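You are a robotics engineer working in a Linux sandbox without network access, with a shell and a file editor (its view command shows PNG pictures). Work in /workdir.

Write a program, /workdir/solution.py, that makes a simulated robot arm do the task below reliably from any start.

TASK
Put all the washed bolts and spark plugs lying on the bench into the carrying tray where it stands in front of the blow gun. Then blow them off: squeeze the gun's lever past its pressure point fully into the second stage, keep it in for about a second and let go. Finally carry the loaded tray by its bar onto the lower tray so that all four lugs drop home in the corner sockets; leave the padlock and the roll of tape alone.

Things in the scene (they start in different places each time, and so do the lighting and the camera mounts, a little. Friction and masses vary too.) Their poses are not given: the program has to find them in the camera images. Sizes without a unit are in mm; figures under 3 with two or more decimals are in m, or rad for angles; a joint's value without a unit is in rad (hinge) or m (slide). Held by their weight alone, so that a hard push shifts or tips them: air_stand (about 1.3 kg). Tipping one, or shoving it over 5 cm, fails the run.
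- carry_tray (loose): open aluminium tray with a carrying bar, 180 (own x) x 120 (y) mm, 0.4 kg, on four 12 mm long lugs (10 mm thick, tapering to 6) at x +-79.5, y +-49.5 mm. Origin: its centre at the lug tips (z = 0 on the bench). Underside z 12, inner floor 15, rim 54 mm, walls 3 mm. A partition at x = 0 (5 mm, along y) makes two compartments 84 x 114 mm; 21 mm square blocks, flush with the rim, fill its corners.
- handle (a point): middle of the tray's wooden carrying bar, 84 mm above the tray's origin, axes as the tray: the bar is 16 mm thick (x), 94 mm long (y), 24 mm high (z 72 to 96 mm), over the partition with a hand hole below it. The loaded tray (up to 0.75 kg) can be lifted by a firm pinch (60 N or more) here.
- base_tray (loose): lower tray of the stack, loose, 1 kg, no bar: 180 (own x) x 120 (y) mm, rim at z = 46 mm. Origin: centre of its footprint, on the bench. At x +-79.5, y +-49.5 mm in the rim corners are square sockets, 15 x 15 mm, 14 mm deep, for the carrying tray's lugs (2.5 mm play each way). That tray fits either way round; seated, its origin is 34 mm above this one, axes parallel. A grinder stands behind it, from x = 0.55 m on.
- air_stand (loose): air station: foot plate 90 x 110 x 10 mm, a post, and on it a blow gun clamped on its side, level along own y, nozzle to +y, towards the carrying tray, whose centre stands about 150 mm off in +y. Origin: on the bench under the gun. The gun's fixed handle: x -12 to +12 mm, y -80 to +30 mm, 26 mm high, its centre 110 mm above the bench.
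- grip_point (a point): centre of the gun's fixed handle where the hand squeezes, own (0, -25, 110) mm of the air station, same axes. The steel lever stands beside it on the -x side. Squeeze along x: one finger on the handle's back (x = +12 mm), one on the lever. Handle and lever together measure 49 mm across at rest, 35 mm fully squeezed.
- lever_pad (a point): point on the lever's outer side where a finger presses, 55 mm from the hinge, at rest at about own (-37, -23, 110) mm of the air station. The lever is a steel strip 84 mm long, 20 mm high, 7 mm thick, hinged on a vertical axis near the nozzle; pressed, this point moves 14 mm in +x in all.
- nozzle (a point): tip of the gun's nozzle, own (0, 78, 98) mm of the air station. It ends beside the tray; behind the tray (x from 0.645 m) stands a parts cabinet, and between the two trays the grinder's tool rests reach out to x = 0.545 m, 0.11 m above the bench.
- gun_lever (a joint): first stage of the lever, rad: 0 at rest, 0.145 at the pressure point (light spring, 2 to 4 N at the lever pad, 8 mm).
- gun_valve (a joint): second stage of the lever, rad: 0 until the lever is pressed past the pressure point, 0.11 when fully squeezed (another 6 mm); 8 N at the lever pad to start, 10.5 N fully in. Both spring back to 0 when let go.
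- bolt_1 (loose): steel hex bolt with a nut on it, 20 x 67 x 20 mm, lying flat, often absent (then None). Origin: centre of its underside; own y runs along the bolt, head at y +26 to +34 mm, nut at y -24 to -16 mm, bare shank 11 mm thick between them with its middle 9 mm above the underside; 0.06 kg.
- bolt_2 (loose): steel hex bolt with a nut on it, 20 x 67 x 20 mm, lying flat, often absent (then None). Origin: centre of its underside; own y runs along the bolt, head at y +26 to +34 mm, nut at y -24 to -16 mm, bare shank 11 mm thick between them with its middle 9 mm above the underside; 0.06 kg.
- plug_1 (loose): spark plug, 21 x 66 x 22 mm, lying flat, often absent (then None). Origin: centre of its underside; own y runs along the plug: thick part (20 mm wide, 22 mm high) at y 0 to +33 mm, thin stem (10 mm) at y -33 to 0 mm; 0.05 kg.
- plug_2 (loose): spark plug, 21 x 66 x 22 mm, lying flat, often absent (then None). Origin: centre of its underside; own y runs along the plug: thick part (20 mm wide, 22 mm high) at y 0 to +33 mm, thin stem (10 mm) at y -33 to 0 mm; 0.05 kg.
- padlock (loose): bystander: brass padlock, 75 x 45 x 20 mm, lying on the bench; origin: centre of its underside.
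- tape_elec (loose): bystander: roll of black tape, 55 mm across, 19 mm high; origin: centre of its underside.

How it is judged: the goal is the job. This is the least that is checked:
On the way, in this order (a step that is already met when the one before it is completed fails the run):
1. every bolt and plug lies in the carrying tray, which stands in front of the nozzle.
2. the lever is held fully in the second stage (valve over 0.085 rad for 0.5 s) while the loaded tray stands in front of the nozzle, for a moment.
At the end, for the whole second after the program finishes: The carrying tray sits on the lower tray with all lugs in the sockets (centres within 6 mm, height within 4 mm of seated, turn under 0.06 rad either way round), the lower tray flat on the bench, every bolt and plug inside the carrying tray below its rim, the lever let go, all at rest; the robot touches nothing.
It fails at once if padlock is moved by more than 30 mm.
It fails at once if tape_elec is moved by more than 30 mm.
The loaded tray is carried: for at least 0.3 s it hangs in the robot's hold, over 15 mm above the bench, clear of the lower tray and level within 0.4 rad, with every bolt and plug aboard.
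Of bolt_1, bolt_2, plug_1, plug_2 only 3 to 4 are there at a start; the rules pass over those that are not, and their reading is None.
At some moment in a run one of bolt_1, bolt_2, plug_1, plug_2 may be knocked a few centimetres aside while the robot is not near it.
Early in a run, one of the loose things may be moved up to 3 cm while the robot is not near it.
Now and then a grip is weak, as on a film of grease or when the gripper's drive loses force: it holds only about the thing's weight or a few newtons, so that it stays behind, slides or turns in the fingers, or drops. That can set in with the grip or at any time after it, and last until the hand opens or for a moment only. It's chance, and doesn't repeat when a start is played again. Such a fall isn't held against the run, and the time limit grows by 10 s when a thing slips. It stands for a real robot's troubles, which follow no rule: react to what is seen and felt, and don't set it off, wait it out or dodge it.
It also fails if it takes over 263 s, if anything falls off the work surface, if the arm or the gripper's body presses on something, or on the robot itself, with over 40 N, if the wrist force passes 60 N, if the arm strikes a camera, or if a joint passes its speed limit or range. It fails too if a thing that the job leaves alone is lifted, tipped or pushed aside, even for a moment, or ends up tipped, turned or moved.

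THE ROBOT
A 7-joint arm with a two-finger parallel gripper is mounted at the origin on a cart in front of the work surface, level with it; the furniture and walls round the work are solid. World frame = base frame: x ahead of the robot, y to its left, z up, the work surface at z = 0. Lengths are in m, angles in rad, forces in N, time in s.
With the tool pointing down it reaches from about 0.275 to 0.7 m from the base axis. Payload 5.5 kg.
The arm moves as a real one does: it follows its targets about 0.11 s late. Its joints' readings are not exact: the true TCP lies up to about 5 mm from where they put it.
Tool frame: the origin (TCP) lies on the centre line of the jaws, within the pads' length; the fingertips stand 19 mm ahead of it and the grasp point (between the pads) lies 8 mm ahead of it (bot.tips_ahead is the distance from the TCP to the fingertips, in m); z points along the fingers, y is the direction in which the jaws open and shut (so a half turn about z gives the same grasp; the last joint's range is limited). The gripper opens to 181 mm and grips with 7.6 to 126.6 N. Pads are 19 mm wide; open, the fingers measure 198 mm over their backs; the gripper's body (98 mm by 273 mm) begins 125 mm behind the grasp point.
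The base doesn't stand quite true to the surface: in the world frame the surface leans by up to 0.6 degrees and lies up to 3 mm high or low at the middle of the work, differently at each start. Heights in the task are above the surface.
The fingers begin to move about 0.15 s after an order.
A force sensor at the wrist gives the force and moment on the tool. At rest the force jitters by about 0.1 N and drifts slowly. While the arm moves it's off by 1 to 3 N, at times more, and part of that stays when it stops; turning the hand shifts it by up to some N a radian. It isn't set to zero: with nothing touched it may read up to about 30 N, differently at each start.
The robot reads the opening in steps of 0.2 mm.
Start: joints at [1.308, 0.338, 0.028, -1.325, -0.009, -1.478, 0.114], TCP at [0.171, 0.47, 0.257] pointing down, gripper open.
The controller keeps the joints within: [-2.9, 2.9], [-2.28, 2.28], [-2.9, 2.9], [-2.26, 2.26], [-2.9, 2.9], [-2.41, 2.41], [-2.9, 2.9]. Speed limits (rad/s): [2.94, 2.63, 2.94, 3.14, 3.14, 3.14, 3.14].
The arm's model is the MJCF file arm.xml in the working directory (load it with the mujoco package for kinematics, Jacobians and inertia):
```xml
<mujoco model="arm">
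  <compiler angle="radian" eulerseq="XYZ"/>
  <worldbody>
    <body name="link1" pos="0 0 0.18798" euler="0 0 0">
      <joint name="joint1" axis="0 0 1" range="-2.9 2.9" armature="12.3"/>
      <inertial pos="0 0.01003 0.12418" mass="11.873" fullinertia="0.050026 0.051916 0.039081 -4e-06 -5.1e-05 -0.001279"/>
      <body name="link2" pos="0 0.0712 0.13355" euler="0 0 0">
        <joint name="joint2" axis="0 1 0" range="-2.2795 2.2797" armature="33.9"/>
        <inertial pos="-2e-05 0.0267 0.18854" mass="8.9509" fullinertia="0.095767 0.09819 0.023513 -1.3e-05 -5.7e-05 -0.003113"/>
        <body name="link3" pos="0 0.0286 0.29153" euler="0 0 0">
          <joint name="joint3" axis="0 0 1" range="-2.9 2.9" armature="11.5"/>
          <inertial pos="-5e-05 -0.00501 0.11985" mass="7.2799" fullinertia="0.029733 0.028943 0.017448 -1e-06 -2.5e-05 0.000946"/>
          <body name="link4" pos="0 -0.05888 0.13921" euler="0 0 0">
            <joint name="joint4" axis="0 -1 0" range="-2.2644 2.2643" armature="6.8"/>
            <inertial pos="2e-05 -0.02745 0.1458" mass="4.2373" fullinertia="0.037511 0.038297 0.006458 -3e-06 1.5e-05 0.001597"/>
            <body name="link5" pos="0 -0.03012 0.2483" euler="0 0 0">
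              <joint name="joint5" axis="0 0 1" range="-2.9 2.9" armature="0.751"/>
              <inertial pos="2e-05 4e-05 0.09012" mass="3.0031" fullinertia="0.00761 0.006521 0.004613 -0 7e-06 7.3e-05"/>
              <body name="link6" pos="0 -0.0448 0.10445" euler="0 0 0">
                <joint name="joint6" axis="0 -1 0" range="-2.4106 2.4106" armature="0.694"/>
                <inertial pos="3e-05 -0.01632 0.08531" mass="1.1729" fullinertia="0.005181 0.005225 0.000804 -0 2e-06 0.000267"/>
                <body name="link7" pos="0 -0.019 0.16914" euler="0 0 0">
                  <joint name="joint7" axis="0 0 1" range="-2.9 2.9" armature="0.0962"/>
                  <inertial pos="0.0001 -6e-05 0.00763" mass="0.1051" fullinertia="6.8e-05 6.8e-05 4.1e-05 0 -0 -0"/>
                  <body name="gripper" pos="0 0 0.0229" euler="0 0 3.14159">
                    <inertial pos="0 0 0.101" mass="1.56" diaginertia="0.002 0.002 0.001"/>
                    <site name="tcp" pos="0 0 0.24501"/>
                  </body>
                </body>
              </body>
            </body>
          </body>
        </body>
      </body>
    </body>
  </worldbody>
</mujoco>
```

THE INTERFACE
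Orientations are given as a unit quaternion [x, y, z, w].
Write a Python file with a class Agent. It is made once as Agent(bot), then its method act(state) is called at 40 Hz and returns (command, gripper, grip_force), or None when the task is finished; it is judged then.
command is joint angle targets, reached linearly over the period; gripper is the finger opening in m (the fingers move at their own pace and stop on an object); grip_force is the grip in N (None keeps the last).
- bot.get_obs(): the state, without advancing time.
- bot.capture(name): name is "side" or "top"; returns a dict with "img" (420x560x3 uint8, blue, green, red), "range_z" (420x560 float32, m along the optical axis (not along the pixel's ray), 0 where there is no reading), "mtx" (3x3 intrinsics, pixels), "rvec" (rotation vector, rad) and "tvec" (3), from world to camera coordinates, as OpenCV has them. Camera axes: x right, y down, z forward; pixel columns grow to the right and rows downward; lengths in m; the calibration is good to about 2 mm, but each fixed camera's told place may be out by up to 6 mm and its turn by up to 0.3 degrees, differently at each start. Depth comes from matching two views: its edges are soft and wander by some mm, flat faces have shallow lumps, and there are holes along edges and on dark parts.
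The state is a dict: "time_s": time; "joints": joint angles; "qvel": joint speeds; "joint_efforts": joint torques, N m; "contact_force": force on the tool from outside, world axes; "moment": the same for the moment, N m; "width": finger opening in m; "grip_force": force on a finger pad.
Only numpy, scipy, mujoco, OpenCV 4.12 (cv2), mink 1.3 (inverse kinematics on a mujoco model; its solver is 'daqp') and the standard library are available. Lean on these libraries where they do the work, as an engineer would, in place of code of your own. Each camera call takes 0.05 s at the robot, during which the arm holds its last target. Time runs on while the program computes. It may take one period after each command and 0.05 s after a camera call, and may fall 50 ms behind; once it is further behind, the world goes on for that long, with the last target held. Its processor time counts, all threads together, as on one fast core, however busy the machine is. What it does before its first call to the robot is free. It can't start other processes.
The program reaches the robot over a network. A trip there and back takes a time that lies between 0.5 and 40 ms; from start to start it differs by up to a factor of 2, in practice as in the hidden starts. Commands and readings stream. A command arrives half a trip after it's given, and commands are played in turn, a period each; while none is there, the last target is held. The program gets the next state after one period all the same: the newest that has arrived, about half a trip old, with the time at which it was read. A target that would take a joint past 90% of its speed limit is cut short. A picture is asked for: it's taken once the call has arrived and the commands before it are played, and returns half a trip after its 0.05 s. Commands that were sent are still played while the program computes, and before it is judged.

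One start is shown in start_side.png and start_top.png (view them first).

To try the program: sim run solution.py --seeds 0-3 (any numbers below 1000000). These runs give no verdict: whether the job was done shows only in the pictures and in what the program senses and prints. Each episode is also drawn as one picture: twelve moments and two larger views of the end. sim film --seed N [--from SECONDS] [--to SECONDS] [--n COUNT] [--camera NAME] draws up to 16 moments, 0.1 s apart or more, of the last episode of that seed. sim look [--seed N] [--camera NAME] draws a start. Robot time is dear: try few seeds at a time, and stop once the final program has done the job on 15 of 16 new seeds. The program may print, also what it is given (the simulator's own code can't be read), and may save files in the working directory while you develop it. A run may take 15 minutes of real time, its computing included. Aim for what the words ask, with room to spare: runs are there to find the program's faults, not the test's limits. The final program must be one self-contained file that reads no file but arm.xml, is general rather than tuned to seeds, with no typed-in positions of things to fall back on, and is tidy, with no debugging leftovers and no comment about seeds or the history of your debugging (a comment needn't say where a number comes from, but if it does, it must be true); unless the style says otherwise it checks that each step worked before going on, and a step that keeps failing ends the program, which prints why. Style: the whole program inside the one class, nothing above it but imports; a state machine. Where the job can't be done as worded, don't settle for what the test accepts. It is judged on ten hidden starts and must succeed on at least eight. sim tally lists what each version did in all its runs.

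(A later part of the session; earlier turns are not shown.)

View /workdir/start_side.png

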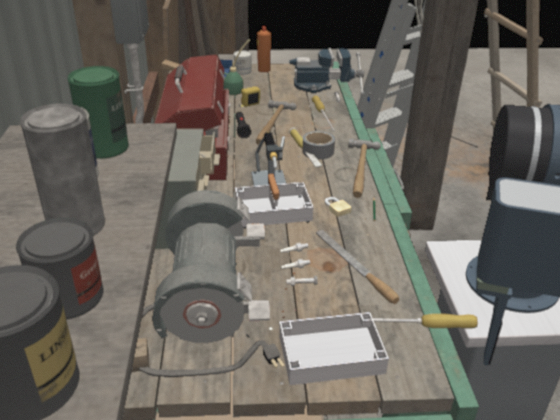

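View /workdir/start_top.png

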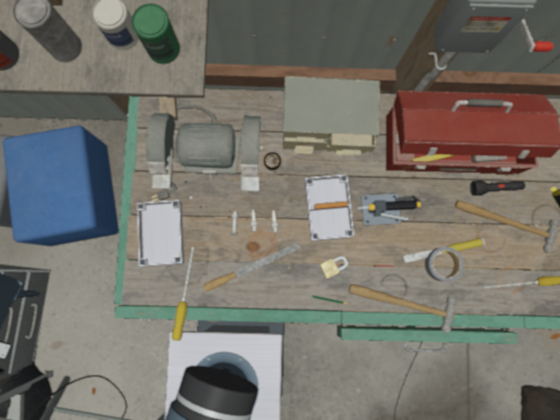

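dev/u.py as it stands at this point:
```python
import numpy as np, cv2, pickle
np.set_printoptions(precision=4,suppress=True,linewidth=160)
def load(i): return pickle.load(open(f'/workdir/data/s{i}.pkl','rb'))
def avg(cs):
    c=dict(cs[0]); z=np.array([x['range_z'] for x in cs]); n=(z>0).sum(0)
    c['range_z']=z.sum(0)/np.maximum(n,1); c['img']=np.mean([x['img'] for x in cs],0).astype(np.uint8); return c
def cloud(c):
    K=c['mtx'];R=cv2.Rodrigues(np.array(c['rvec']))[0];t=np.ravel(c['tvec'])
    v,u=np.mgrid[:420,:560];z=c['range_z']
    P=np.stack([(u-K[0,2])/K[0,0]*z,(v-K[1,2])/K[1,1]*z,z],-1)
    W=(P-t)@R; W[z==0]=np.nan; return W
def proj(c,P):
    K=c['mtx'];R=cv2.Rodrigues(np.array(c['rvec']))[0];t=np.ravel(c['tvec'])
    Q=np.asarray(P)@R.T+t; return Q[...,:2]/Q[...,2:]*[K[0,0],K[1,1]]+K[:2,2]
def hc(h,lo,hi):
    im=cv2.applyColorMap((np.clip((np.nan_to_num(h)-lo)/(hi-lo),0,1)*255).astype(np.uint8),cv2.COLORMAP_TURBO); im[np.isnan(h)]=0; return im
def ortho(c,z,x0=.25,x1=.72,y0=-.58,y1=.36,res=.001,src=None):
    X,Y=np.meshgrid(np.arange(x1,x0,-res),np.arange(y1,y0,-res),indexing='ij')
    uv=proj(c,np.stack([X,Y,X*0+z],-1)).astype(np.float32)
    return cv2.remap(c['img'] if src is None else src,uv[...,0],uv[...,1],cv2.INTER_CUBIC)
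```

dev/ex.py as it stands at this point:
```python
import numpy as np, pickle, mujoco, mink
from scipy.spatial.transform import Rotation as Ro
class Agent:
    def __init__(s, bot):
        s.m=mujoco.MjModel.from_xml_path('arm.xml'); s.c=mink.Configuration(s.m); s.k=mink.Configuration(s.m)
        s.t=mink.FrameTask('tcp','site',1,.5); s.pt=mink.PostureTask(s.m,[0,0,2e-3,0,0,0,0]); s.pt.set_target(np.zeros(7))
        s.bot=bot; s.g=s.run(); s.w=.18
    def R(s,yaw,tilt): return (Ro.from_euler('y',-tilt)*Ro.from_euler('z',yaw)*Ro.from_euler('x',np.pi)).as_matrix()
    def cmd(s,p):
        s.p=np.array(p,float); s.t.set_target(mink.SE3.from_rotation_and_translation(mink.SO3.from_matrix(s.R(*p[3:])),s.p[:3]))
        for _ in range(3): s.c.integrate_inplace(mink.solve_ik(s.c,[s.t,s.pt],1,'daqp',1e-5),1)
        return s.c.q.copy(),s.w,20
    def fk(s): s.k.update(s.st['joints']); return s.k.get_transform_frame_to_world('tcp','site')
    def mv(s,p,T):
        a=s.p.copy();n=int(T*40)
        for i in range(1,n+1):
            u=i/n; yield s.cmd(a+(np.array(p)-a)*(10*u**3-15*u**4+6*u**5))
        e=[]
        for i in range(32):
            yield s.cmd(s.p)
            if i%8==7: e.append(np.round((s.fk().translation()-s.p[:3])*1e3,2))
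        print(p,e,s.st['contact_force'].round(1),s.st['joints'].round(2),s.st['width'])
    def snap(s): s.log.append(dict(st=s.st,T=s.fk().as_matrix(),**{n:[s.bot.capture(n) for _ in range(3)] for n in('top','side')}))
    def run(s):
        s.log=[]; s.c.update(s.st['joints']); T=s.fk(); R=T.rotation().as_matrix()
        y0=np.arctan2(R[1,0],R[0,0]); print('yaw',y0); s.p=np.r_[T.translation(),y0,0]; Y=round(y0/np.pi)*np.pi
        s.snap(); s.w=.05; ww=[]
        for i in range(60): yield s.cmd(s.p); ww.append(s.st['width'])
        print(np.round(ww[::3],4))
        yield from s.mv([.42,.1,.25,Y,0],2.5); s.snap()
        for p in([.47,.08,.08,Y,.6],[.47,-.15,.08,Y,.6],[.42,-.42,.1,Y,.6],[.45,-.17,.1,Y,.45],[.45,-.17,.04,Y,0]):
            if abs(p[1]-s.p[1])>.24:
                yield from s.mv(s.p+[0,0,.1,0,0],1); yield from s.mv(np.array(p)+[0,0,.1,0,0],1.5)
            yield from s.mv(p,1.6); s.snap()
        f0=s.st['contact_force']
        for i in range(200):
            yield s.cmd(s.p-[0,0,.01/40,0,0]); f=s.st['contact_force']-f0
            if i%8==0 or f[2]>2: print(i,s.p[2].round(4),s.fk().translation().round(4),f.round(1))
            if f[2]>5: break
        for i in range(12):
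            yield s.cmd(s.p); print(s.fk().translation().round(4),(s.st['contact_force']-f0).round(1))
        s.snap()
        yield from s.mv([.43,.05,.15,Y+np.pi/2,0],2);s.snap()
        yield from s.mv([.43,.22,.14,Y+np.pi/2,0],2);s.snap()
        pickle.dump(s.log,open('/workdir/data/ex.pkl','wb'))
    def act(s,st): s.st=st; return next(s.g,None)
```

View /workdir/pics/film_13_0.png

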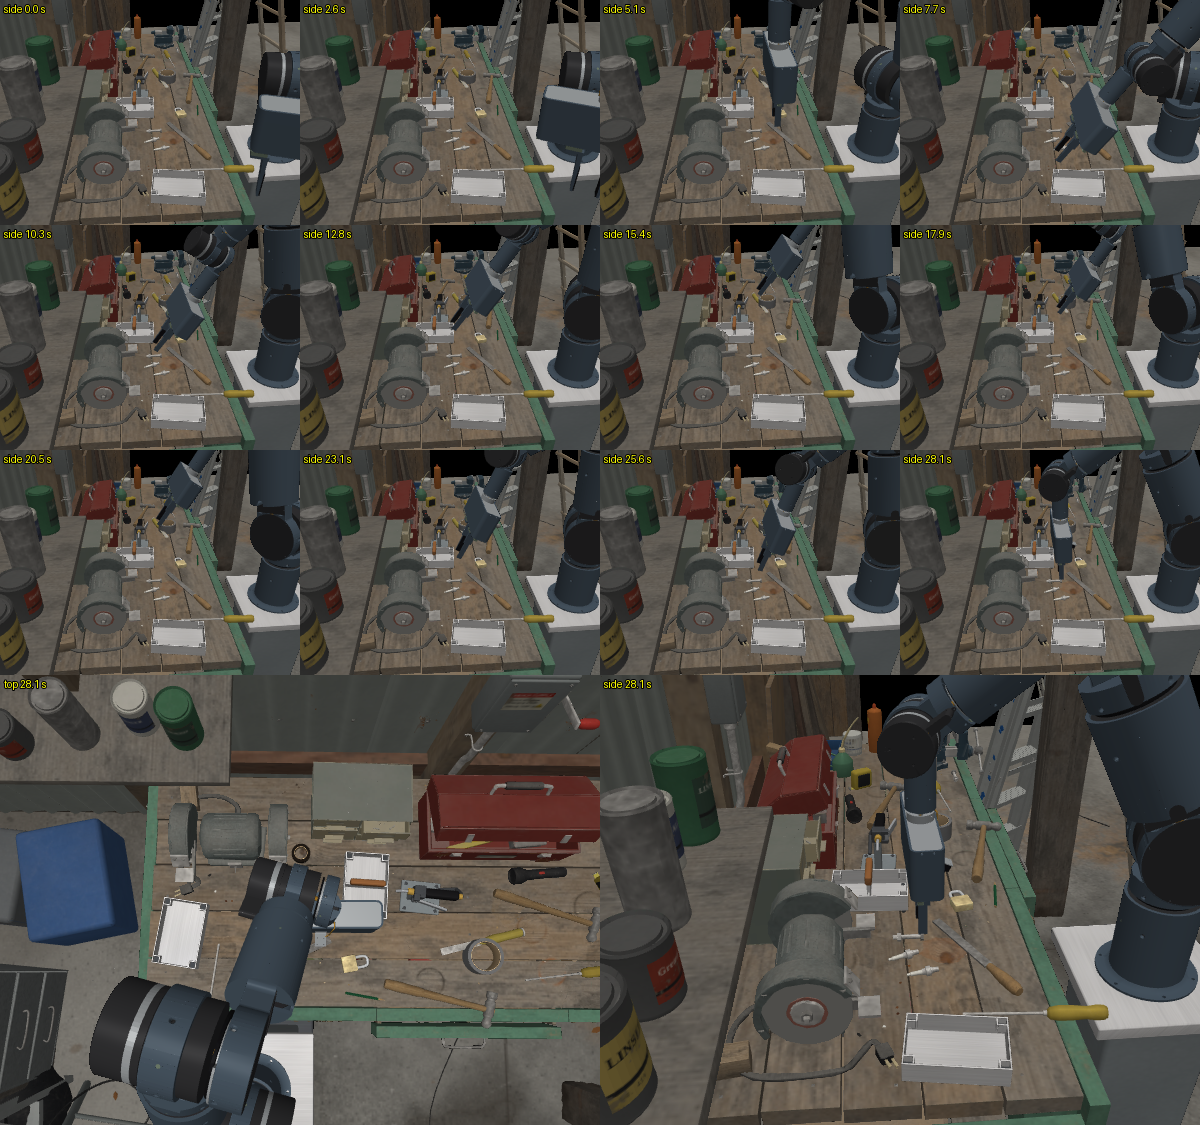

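```bash
cd /workdir/dev; python - <<'E'
s=open('ex.py').read()
s=s.replace("Ro.from_euler('y',-tilt)","Ro.from_euler('x',-tilt)")
a=s.index("        s.snap(); s.w=.05"); b=s.index("        f0=s.st")
s=s[:a]+'''        s.snap(); s.w=.05; Y=np.pi/2
        yield from s.mv([.43,.05,.25,Y,.45],2.5); s.snap()
        yield from s.mv([.40,.05,.15,Y,.45],1.2); s.snap()
        s.w=0.
        yield from s.mv([.40,.05,.15,Y,.45],.2); s.snap()
        s.w=.05
        yield from s.mv([.40,.05,.15,Y,0],1.2); s.snap()
        yield from s.mv([.395,.055,.15,0,0],1.5); s.snap(); s.w=.004
        yield from s.mv([.395,.055,.04,0,0],1.2)
'''+s[b:]
a=s.index("        yield from s.mv([.43,.05,.15,Y+"); b=s.index("        pickle.dump")
s=s[:a]+'''        yield from s.mv([.395,.055,.15,0,0],1)
        yield from s.mv([.43,.22,.15,Y,0],2);s.snap()
'''+s[b:]
open('ex.py','w').write(s)
E
cd ..; sim run dev/ex.py --seeds 0; cd dev; cat > d.py <<'E'
from u import *
L=pickle.load(open('../data/ex.pkl','rb'))[1:]
rows=[]
for n in('top','side'):
    r=[]
    for d in L:
        c=avg(d[n]);T=d['T'];tip=T[:3,3]+T[:3,2]*.019;u=proj(c,tip);k=5
        o=u-[50,50 if n=='top' else 70]
        im=cv2.warpAffine(c['img'],np.array([[k,0,-k*o[0]],[0,k,-k*o[1]]]),(500,500),flags=cv2.INTER_CUBIC)
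        w=d['st']['width']/2
        for sx in(-1,1):
          for y in(w,w+.0085,-w,-w-.0085):
            p=(proj(c,tip+T[:3,0]*sx*.0095+T[:3,1]*y)-o)*k; cv2.circle(im,tuple(p.round().astype(int).tolist()),2,(0,0,255),-1)
        r.append(im)
    r.append(r[0]*0); rows+=[np.hstack(r[:4]),np.hstack(r[4:8])]
cv2.imwrite('../pics/d.png',np.vstack(rows))
E
python d.py
```

View /workdir/pics/d.png

```text
seed 0: stopped at 16.90 s: the force at the wrist passed 60 N (16.9 s)
  peaks (forces smoothed over 0.04 s; joint_speed as a share of its limit): {'wrist_N': 60.13, 'joint_speed': 0.62}
  printed:
    yaw 1.2210471083737076
    [0.43, 0.05, 0.25, 1.5707963267948966, 0.45] [array([-0.08,  0.29,  0.33]), array([0.09, 0.38, 0.34]), array([-0.24, -0.06,  0.06]), array([-0.34, -0.3 , -0.32])] [  3.4   8.  -14.8] [ 0.61  0.35 -0.   -1.53 -0.36 -1.54 -0.9 ] 0.050008000000000004
    [0.4, 0.05, 0.15, 1.5707963267948966, 0.45] [array([ 0.17, -0.09,  0.03]), array([0.18, 0.03, 0.02]), array([0.17, 0.07, 0.02]), array([0.17, 0.08, 0.02])] [  3.5   7.9 -14.6] [ 0.65  0.38 -0.   -1.79 -0.37 -1.28 -0.76] 0.050008000000000004
    [0.4, 0.05, 0.15, 1.5707963267948966, 0.45] [array([-0.38, -0.33, -0.21]), array([-0.37, -0.33, -0.2 ]), array([-0.37, -0.33, -0.21]), array([-0.37, -0.32, -0.2 ])] [  3.5   8.  -14.7] [ 0.65  0.38 -0.   -1.79 -0.37 -1.28 -0.76] 0.000456
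    [0.4, 0.05, 0.15, 1.5707963267948966, 0] [array([-0.76, -0.36, -0.6 ]), array([-0.88, -0.02, -0.65]), array([-0.89,  0.1 , -0.62]), array([-0.74,  0.02, -0.28])] [  3.4   8.  -13.8] [ 0.26  0.2  -0.   -1.84 -0.   -1.11 -1.31] 0.050008000000000004
    [0.395, 0.055, 0.15, 0, 0] [array([ 1.53, -0.33,  0.88]), array([0.53, 0.27, 0.28]), array([0.2 , 0.57, 0.05]), array([ 0.04,  0.6 , -0.03])] [  6.1   6.5 -13.8] [ 0.27  0.19 -0.   -1.85  0.   -1.11  0.27] 0.050008000000000004
    [0.395, 0.055, 0.04, 0, 0] [array([0.25, 0.05, 0.3 ]), array([0.28, 0.06, 0.3 ]), array([0.28, 0.06, 0.3 ]), array([0.27, 0.06, 0.3 ])] [  5.9   6.4 -13.7] [ 0.27  0.35 -0.   -2.01  0.   -0.78  0.27] 0.003952000000000001
    0 0.0398 [0.3953 0.0551 0.0403] [-0.1 -0.   0.1]
    8 0.0378 [0.3952 0.055  0.0391] [-0.1 -0.1  0.1]
    16 0.0358 [0.3948 0.0549 0.0368] [ 0.2 -0.3  0.4]
    24 0.0338 [0.395  0.055  0.0349] [ 0.3 -0.2  0. ]
    32 0.0318 [0.395  0.055  0.0329] [ 0.2 -0.   0.1]
    40 0.0298 [0.395  0.055  0.0309] [-0.1  0.1  0.3]
    48 0.0277 [0.395  0.055  0.0289] [ 0.2 -0.3 -0.2]
    56 0.0257 [0.395  0.055  0.0269] [-0.3 -0.3  0.3]
    64 0.0237 [0.395  0.055  0.0249] [ 0.2  0.  -0.1]
    69 0.0225 [0.395  0.055  0.0237] [-0.2  0.5  2.9]
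    70 0.0222 [0.395  0.055  0.0235] [-3.5  1.6 28.4]
    [0.395  0.0549 0.0234] [-6.   5.2 47.1]
    [0.395  0.0549 0.0234] [-8.   7.4 57.1]
    [0.395  0.0549 0.0233] [-9.3  7.2 60.3]
    [0.395  0.0549 0.0233] [-10.    7.   60.4]
    [0.395  0.0549 0.0233] [-10.4   6.9  60.8]
seed 0 drawn, picture: /workdir/pics/film_14_0.png
1 run
Traceback (most recent call last):
  File "/workdir/dev/d.py", line 2, in <module>
    L=pickle.load(open('../data/ex.pkl','rb'))[1:]
                  ~~~~^^^^^^^^^^^^^^^^^^^^^^^
FileNotFoundError: [Errno 2] No such file or directory: '../data/ex.pkl'
```

```text
The path /workdir/pics/d.png does not exist. Please provide a valid path.
```

```bash
cd /workdir/dev; python - <<'E'
s=open('ex.py').read()
s=s.replace("for n in('top','side')}))","for n in('top','side')})); pickle.dump(s.log,open('/workdir/data/ex.pkl','wb'))")
s=s.replace(".055,.04,0,0]",".055,.03,0,0]").replace(".01/40",".004/40").replace("if f[2]>5: break","if f[2]>2.5: s.p[2]+=.0015; break")
open('ex.py','w').write(s)
E
cd ..; sim run dev/ex.py --seeds 0 | tail -28; cd dev; python d.py
```

View /workdir/pics/d.png

```text
    [0.4, 0.05, 0.15, 1.5707963267948966, 0] [array([-0.76, -0.36, -0.6 ]), array([-0.88, -0.02, -0.65]), array([-0.89,  0.1 , -0.62]), array([-0.74,  0.02, -0.28])] [  3.4   8.  -13.8] [ 0.26  0.2  -0.   -1.84 -0.   -1.11 -1.31] 0.050008000000000004
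    [0.395, 0.055, 0.15, 0, 0] [array([ 1.53, -0.33,  0.88]), array([0.53, 0.27, 0.28]), array([0.2 , 0.57, 0.05]), array([ 0.04,  0.6 , -0.03])] [  6.1   6.5 -13.8] [ 0.27  0.19 -0.   -1.85  0.   -1.11  0.27] 0.050008000000000004
    [0.395, 0.055, 0.03, 0, 0] [array([0.31, 0.07, 0.4 ]), array([0.35, 0.08, 0.4 ]), array([0.35, 0.08, 0.4 ]), array([0.34, 0.07, 0.39])] [  5.9   6.4 -13.5] [ 0.27  0.36 -0.   -2.02  0.   -0.75  0.27] 0.003952000000000001
    0 0.0299 [0.3953 0.0551 0.0303] [-0.2 -0.2 -0.1]
    8 0.0291 [0.3954 0.0551 0.0297] [-0.  -0.1 -0.1]
    16 0.0283 [0.3947 0.0549 0.0286] [ 0.1 -0.3  0.1]
    24 0.0275 [0.3949 0.055  0.0279] [ 0.2 -0.2 -0.2]
    32 0.0267 [0.395  0.055  0.0272] [ 0.1 -0.1 -0.1]
    40 0.0259 [0.395  0.055  0.0264] [-0.   0.1  0. ]
    48 0.0251 [0.395  0.055  0.0256] [ 0.1 -0.2 -0.3]
    56 0.0243 [0.395  0.055  0.0248] [-0.2 -0.2  0. ]
    64 0.0235 [0.395 0.055 0.024] [ 0.2  0.  -0.3]
    67 0.0232 [0.395  0.055  0.0237] [-0.4  0.2  2.4]
    68 0.0231 [0.395  0.055  0.0236] [-1.   0.5  9.4]
    [0.395  0.055  0.0236] [-1.8  0.8 15.3]
    [0.395  0.055  0.0235] [-2.3  1.  19.3]
    [0.395  0.055  0.0235] [-2.3  0.8 19. ]
    [0.395  0.055  0.0235] [-2.4  1.  19.2]
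    [0.395  0.055  0.0235] [-2.3  0.9 19.2]
    [0.395  0.055  0.0235] [-2.2  0.8 19.2]
    [0.395  0.055  0.0235] [-2.2  0.8 19.2]
    [0.395  0.055  0.0235] [-2.2  0.8 19.3]
    [0.395  0.055  0.0235] [-2.2  0.8 19.3]
    [0.395  0.055  0.0235] [-2.3  0.9 19.2]
    [0.395  0.055  0.0235] [-2.1  0.9 19.3]
    [0.395  0.055  0.0235] [-2.2  0.9 19.2]
seed 0 drawn, picture: /workdir/pics/film_15_0.png
1 run
Traceback (most recent call last):
  File "/workdir/dev/d.py", line 2, in <module>
    L=pickle.load(open('../data/ex.pkl','rb'))[1:]
      ~~~~~~~~~~~^^^^^^^^^^^^^^^^^^^^^^^^^^^^^
_pickle.UnpicklingError: pickle data was truncated
```

```text
The path /workdir/pics/d.png does not exist. Please provide a valid path.
```

```bash
cd /workdir; ls -l data; df -h . | tail -1; sim tally; cd dev; python d.py
```

```text
total 297136
-rw-r--r-- 1 agent agent 67108864 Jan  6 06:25 ex.pkl
-rw-r--r-- 1 agent agent 19761387 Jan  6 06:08 s0.pkl
-rw-r--r-- 1 agent agent 19761387 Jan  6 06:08 s1.pkl
-rw-r--r-- 1 agent agent 19761387 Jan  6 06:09 s10.pkl
-rw-r--r-- 1 agent agent 19761387 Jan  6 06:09 s11.pkl
-rw-r--r-- 1 agent agent 19761387 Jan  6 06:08 s2.pkl
-rw-r--r-- 1 agent agent 19761387 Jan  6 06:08 s3.pkl
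-rw-r--r-- 1 agent agent 19761387 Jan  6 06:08 s4.pkl
-rw-r--r-- 1 agent agent 19761387 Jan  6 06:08 s5.pkl
-rw-r--r-- 1 agent agent 19761387 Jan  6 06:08 s6.pkl
-rw-r--r-- 1 agent agent 19761387 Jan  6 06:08 s7.pkl
-rw-r--r-- 1 agent agent 19761387 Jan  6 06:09 s8.pkl
-rw-r--r-- 1 agent agent 19761387 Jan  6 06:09 s9.pkl
/dev/vda        252G  2.4G   79G   3% /
version 1, dev/grab.py: 12 runs, on seeds 0-11; peak wrist force 0 N, highest fall 0 mm, largest shift of a thing to be left alone 0 mm
version 2, dev/ex.py: 1 runs, on seeds 0; peak wrist force 60 N, highest fall 0 mm, largest shift of a thing to be left alone 0 mm
version 3, dev/ex.py: 1 runs, on seeds 0; peak wrist force 60 N, highest fall 0 mm, largest shift of a thing to be left alone 0 mm
version 4, dev/ex.py: 1 runs, on seeds 0; peak wrist force 20 N, highest fall 0 mm, largest shift of a thing to be left alone 0 mm
The program as it stands hasn't run.
Traceback (most recent call last):
  File "/workdir/dev/d.py", line 2, in <module>
    L=pickle.load(open('../data/ex.pkl','rb'))[1:]
      ~~~~~~~~~~~^^^^^^^^^^^^^^^^^^^^^^^^^^^^^
_pickle.UnpicklingError: pickle data was truncated
```

```bash
cd /workdir/dev; python - <<'E'
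import pickle
U=pickle._Unpickler(open('../data/ex.pkl','rb'))
try: U.load()
except Exception as e: print(repr(e))
L=[v for v in U.memo.values() if isinstance(v,dict) and 'T' in v and 'side' in v]
print(len(L)); pickle.dump(L,open('../data/ex.pkl','wb'))
E
sed -i 's/r.append(r\[0\]\*0);/r+=[r[0]*0]*4;/; s/np.hstack(r\[:4\]),np.hstack(r\[4:8\])/np.hstack(r[:3]),np.hstack(r[3:6])/' d.py; python d.py
```

View /workdir/pics/d.png

```text
EOFError()
6
```

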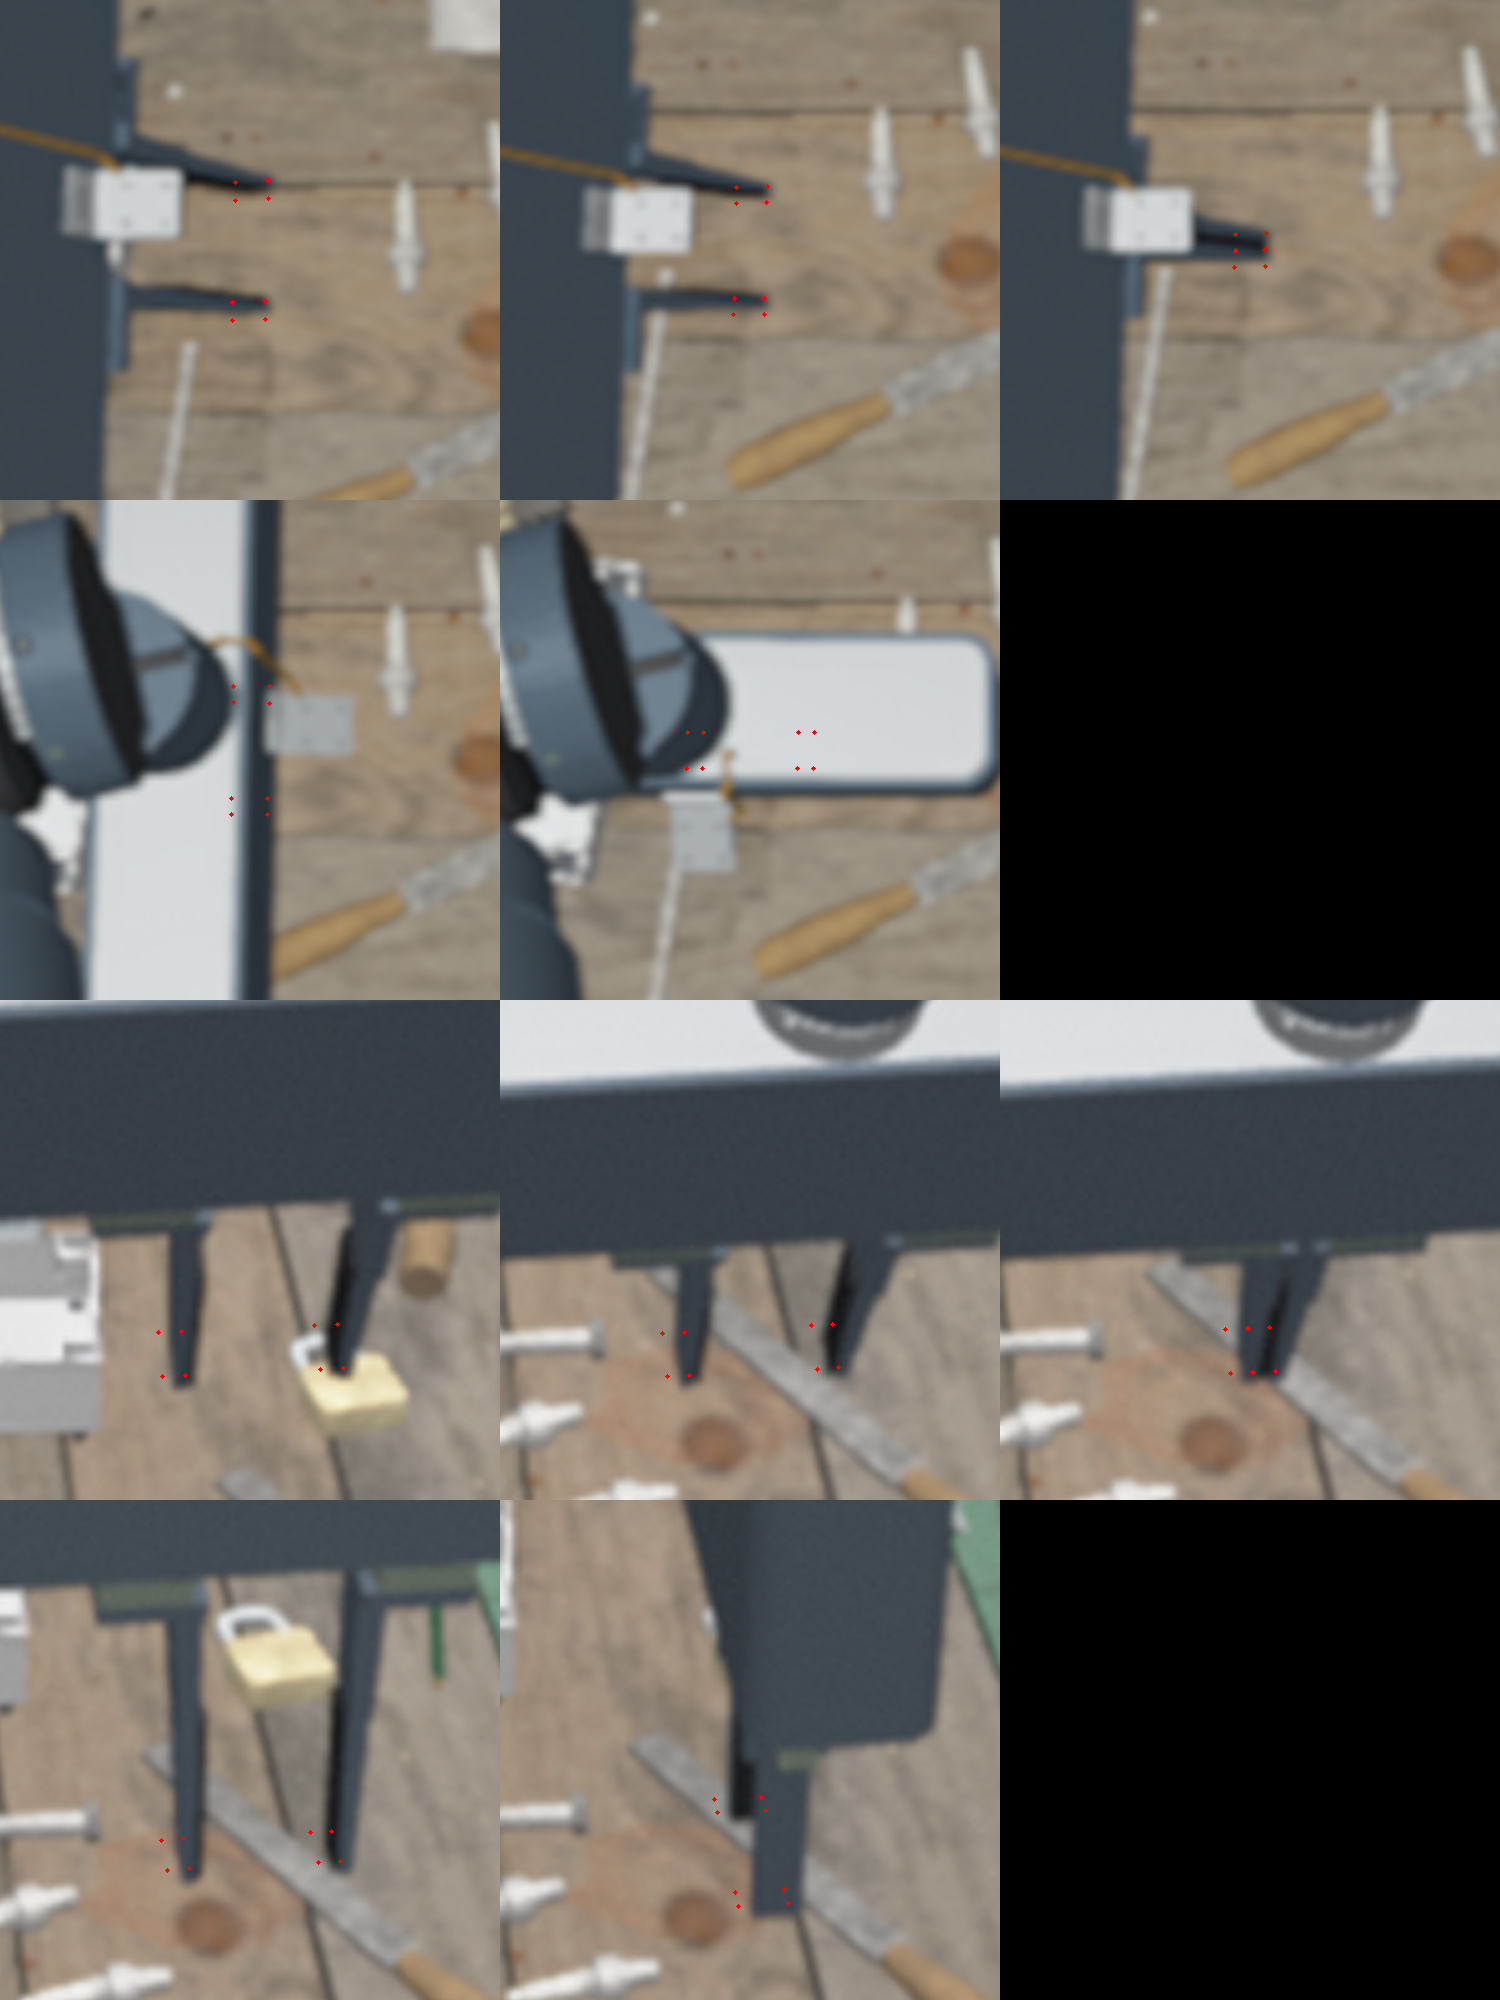

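```bash
cd /workdir/dev; cat > e.py <<'E'
from u import *
rows=[]
for i,z0 in((0,.005),(6,0),(4,-.009)):
    c=avg(load(i)['top'])
    a=ortho(c,z0+.11,.45,.60,-.58,-.33,.0004)[:375,:625]
    b=ortho(c,z0+.01,.40,.55,-.18,.09,.0004)[:375,:675]
    t=ortho(c,z0+.054,.52,.67,-.40,-.2,.0004)[:375,:500]
    r=np.hstack([a,b,t]); r[::25,::25]=(0,0,255); rows.append(r)
    for P in(a,b,t): pass
cv2.imwrite('../pics/e.png',np.vstack(rows))
L=[]
for i in (1,6,8,10):
    c=avg(load(i)['top']);o=ortho(c,.01,y0=-.65,res=.0016).astype(float);b,g,r=o.transpose(2,0,1)
    L.append(np.hstack([b,np.clip((r-b)/(r+b+1)*400,0,255),np.clip((g-b)*3,0,255)]))
cv2.imwrite('../pics/e2.png',np.vstack(L).astype(np.uint8))
E
python e.py
```

View /workdir/pics/e.png

View /workdir/pics/e2.png

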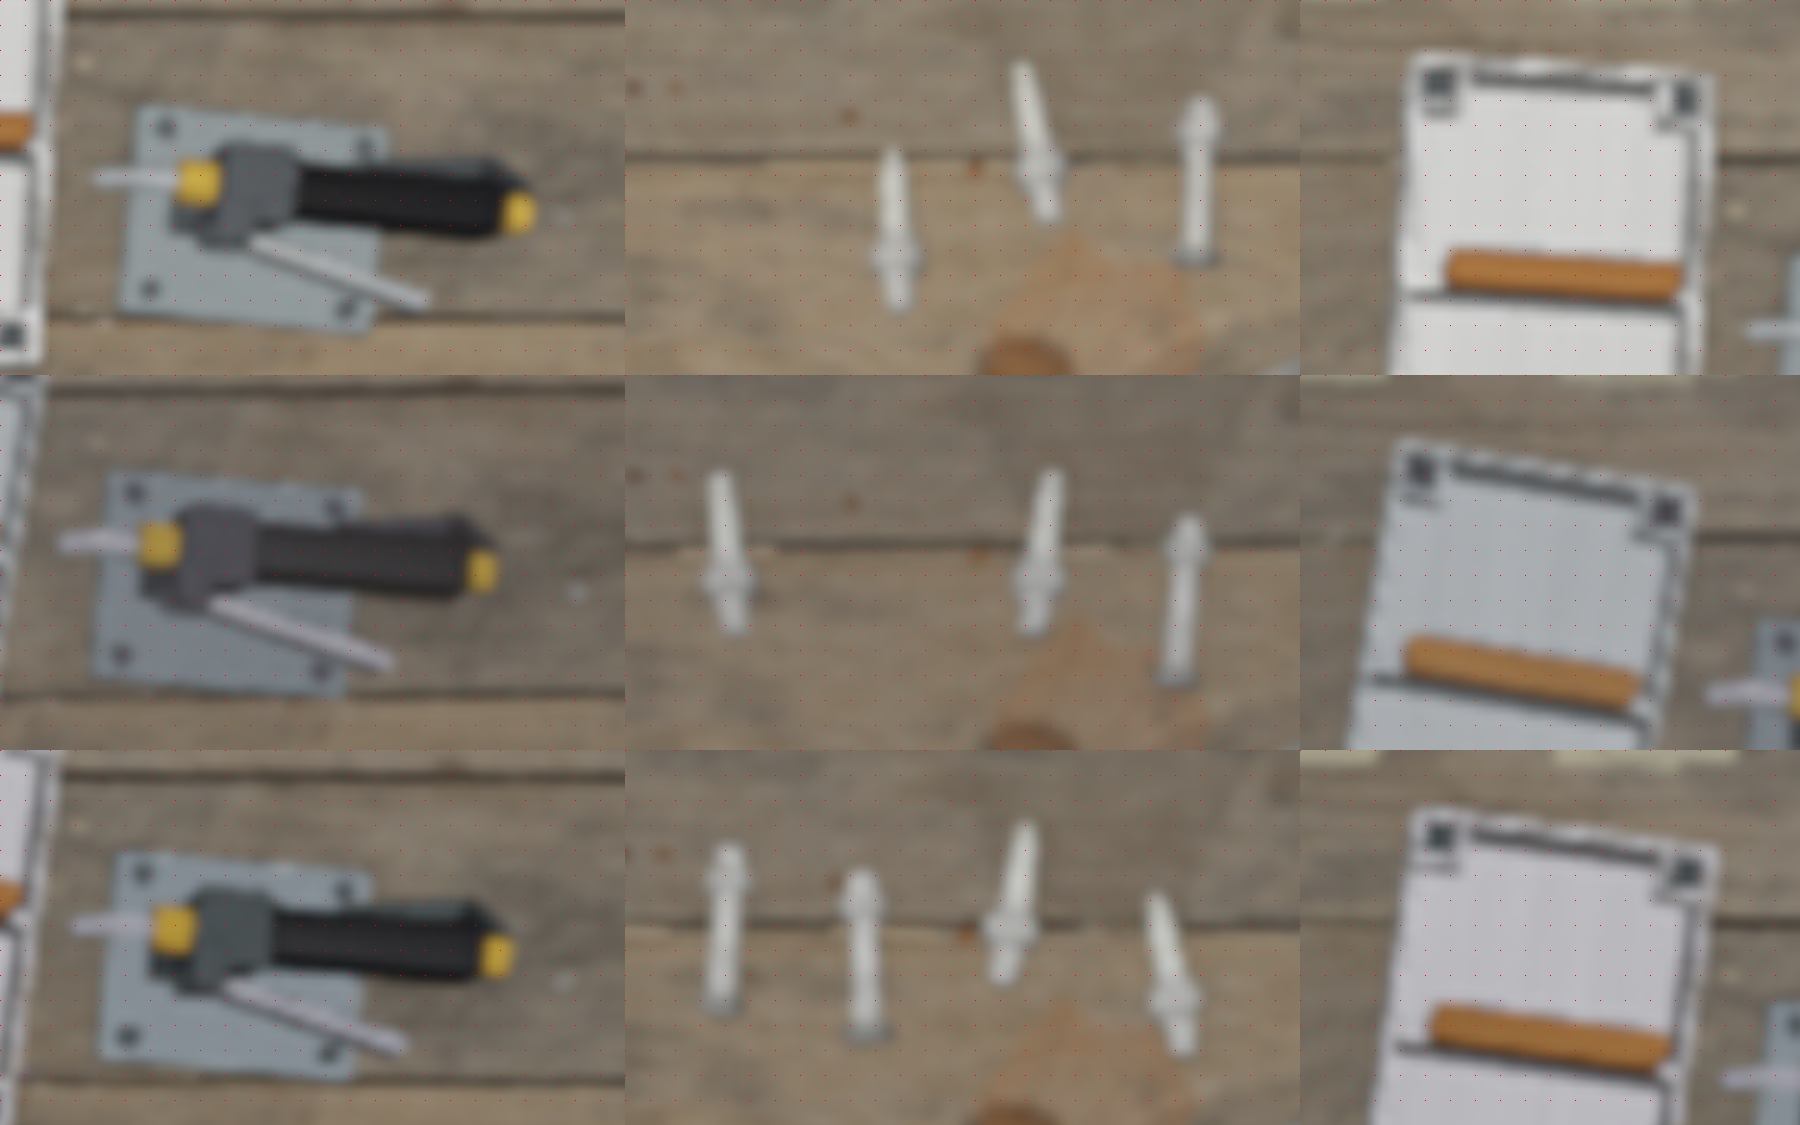

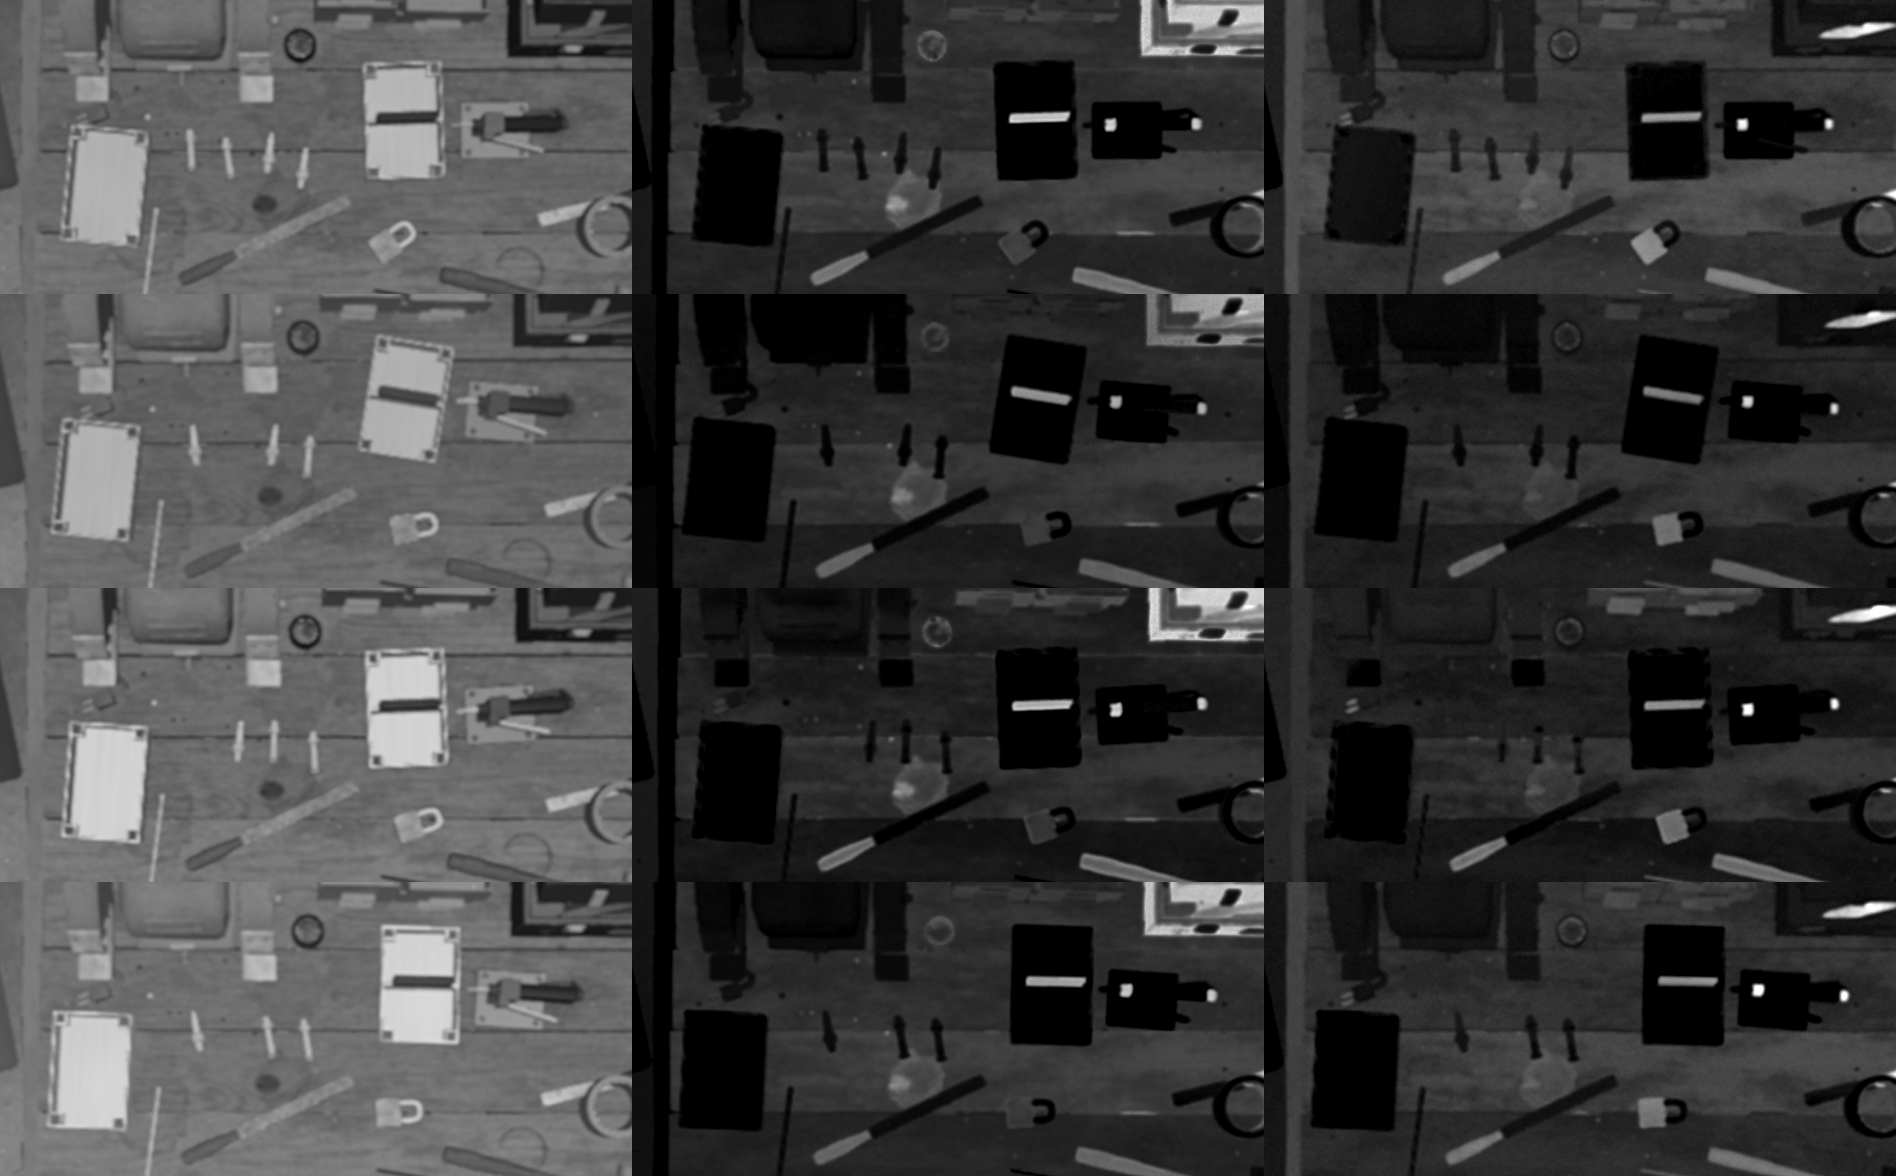

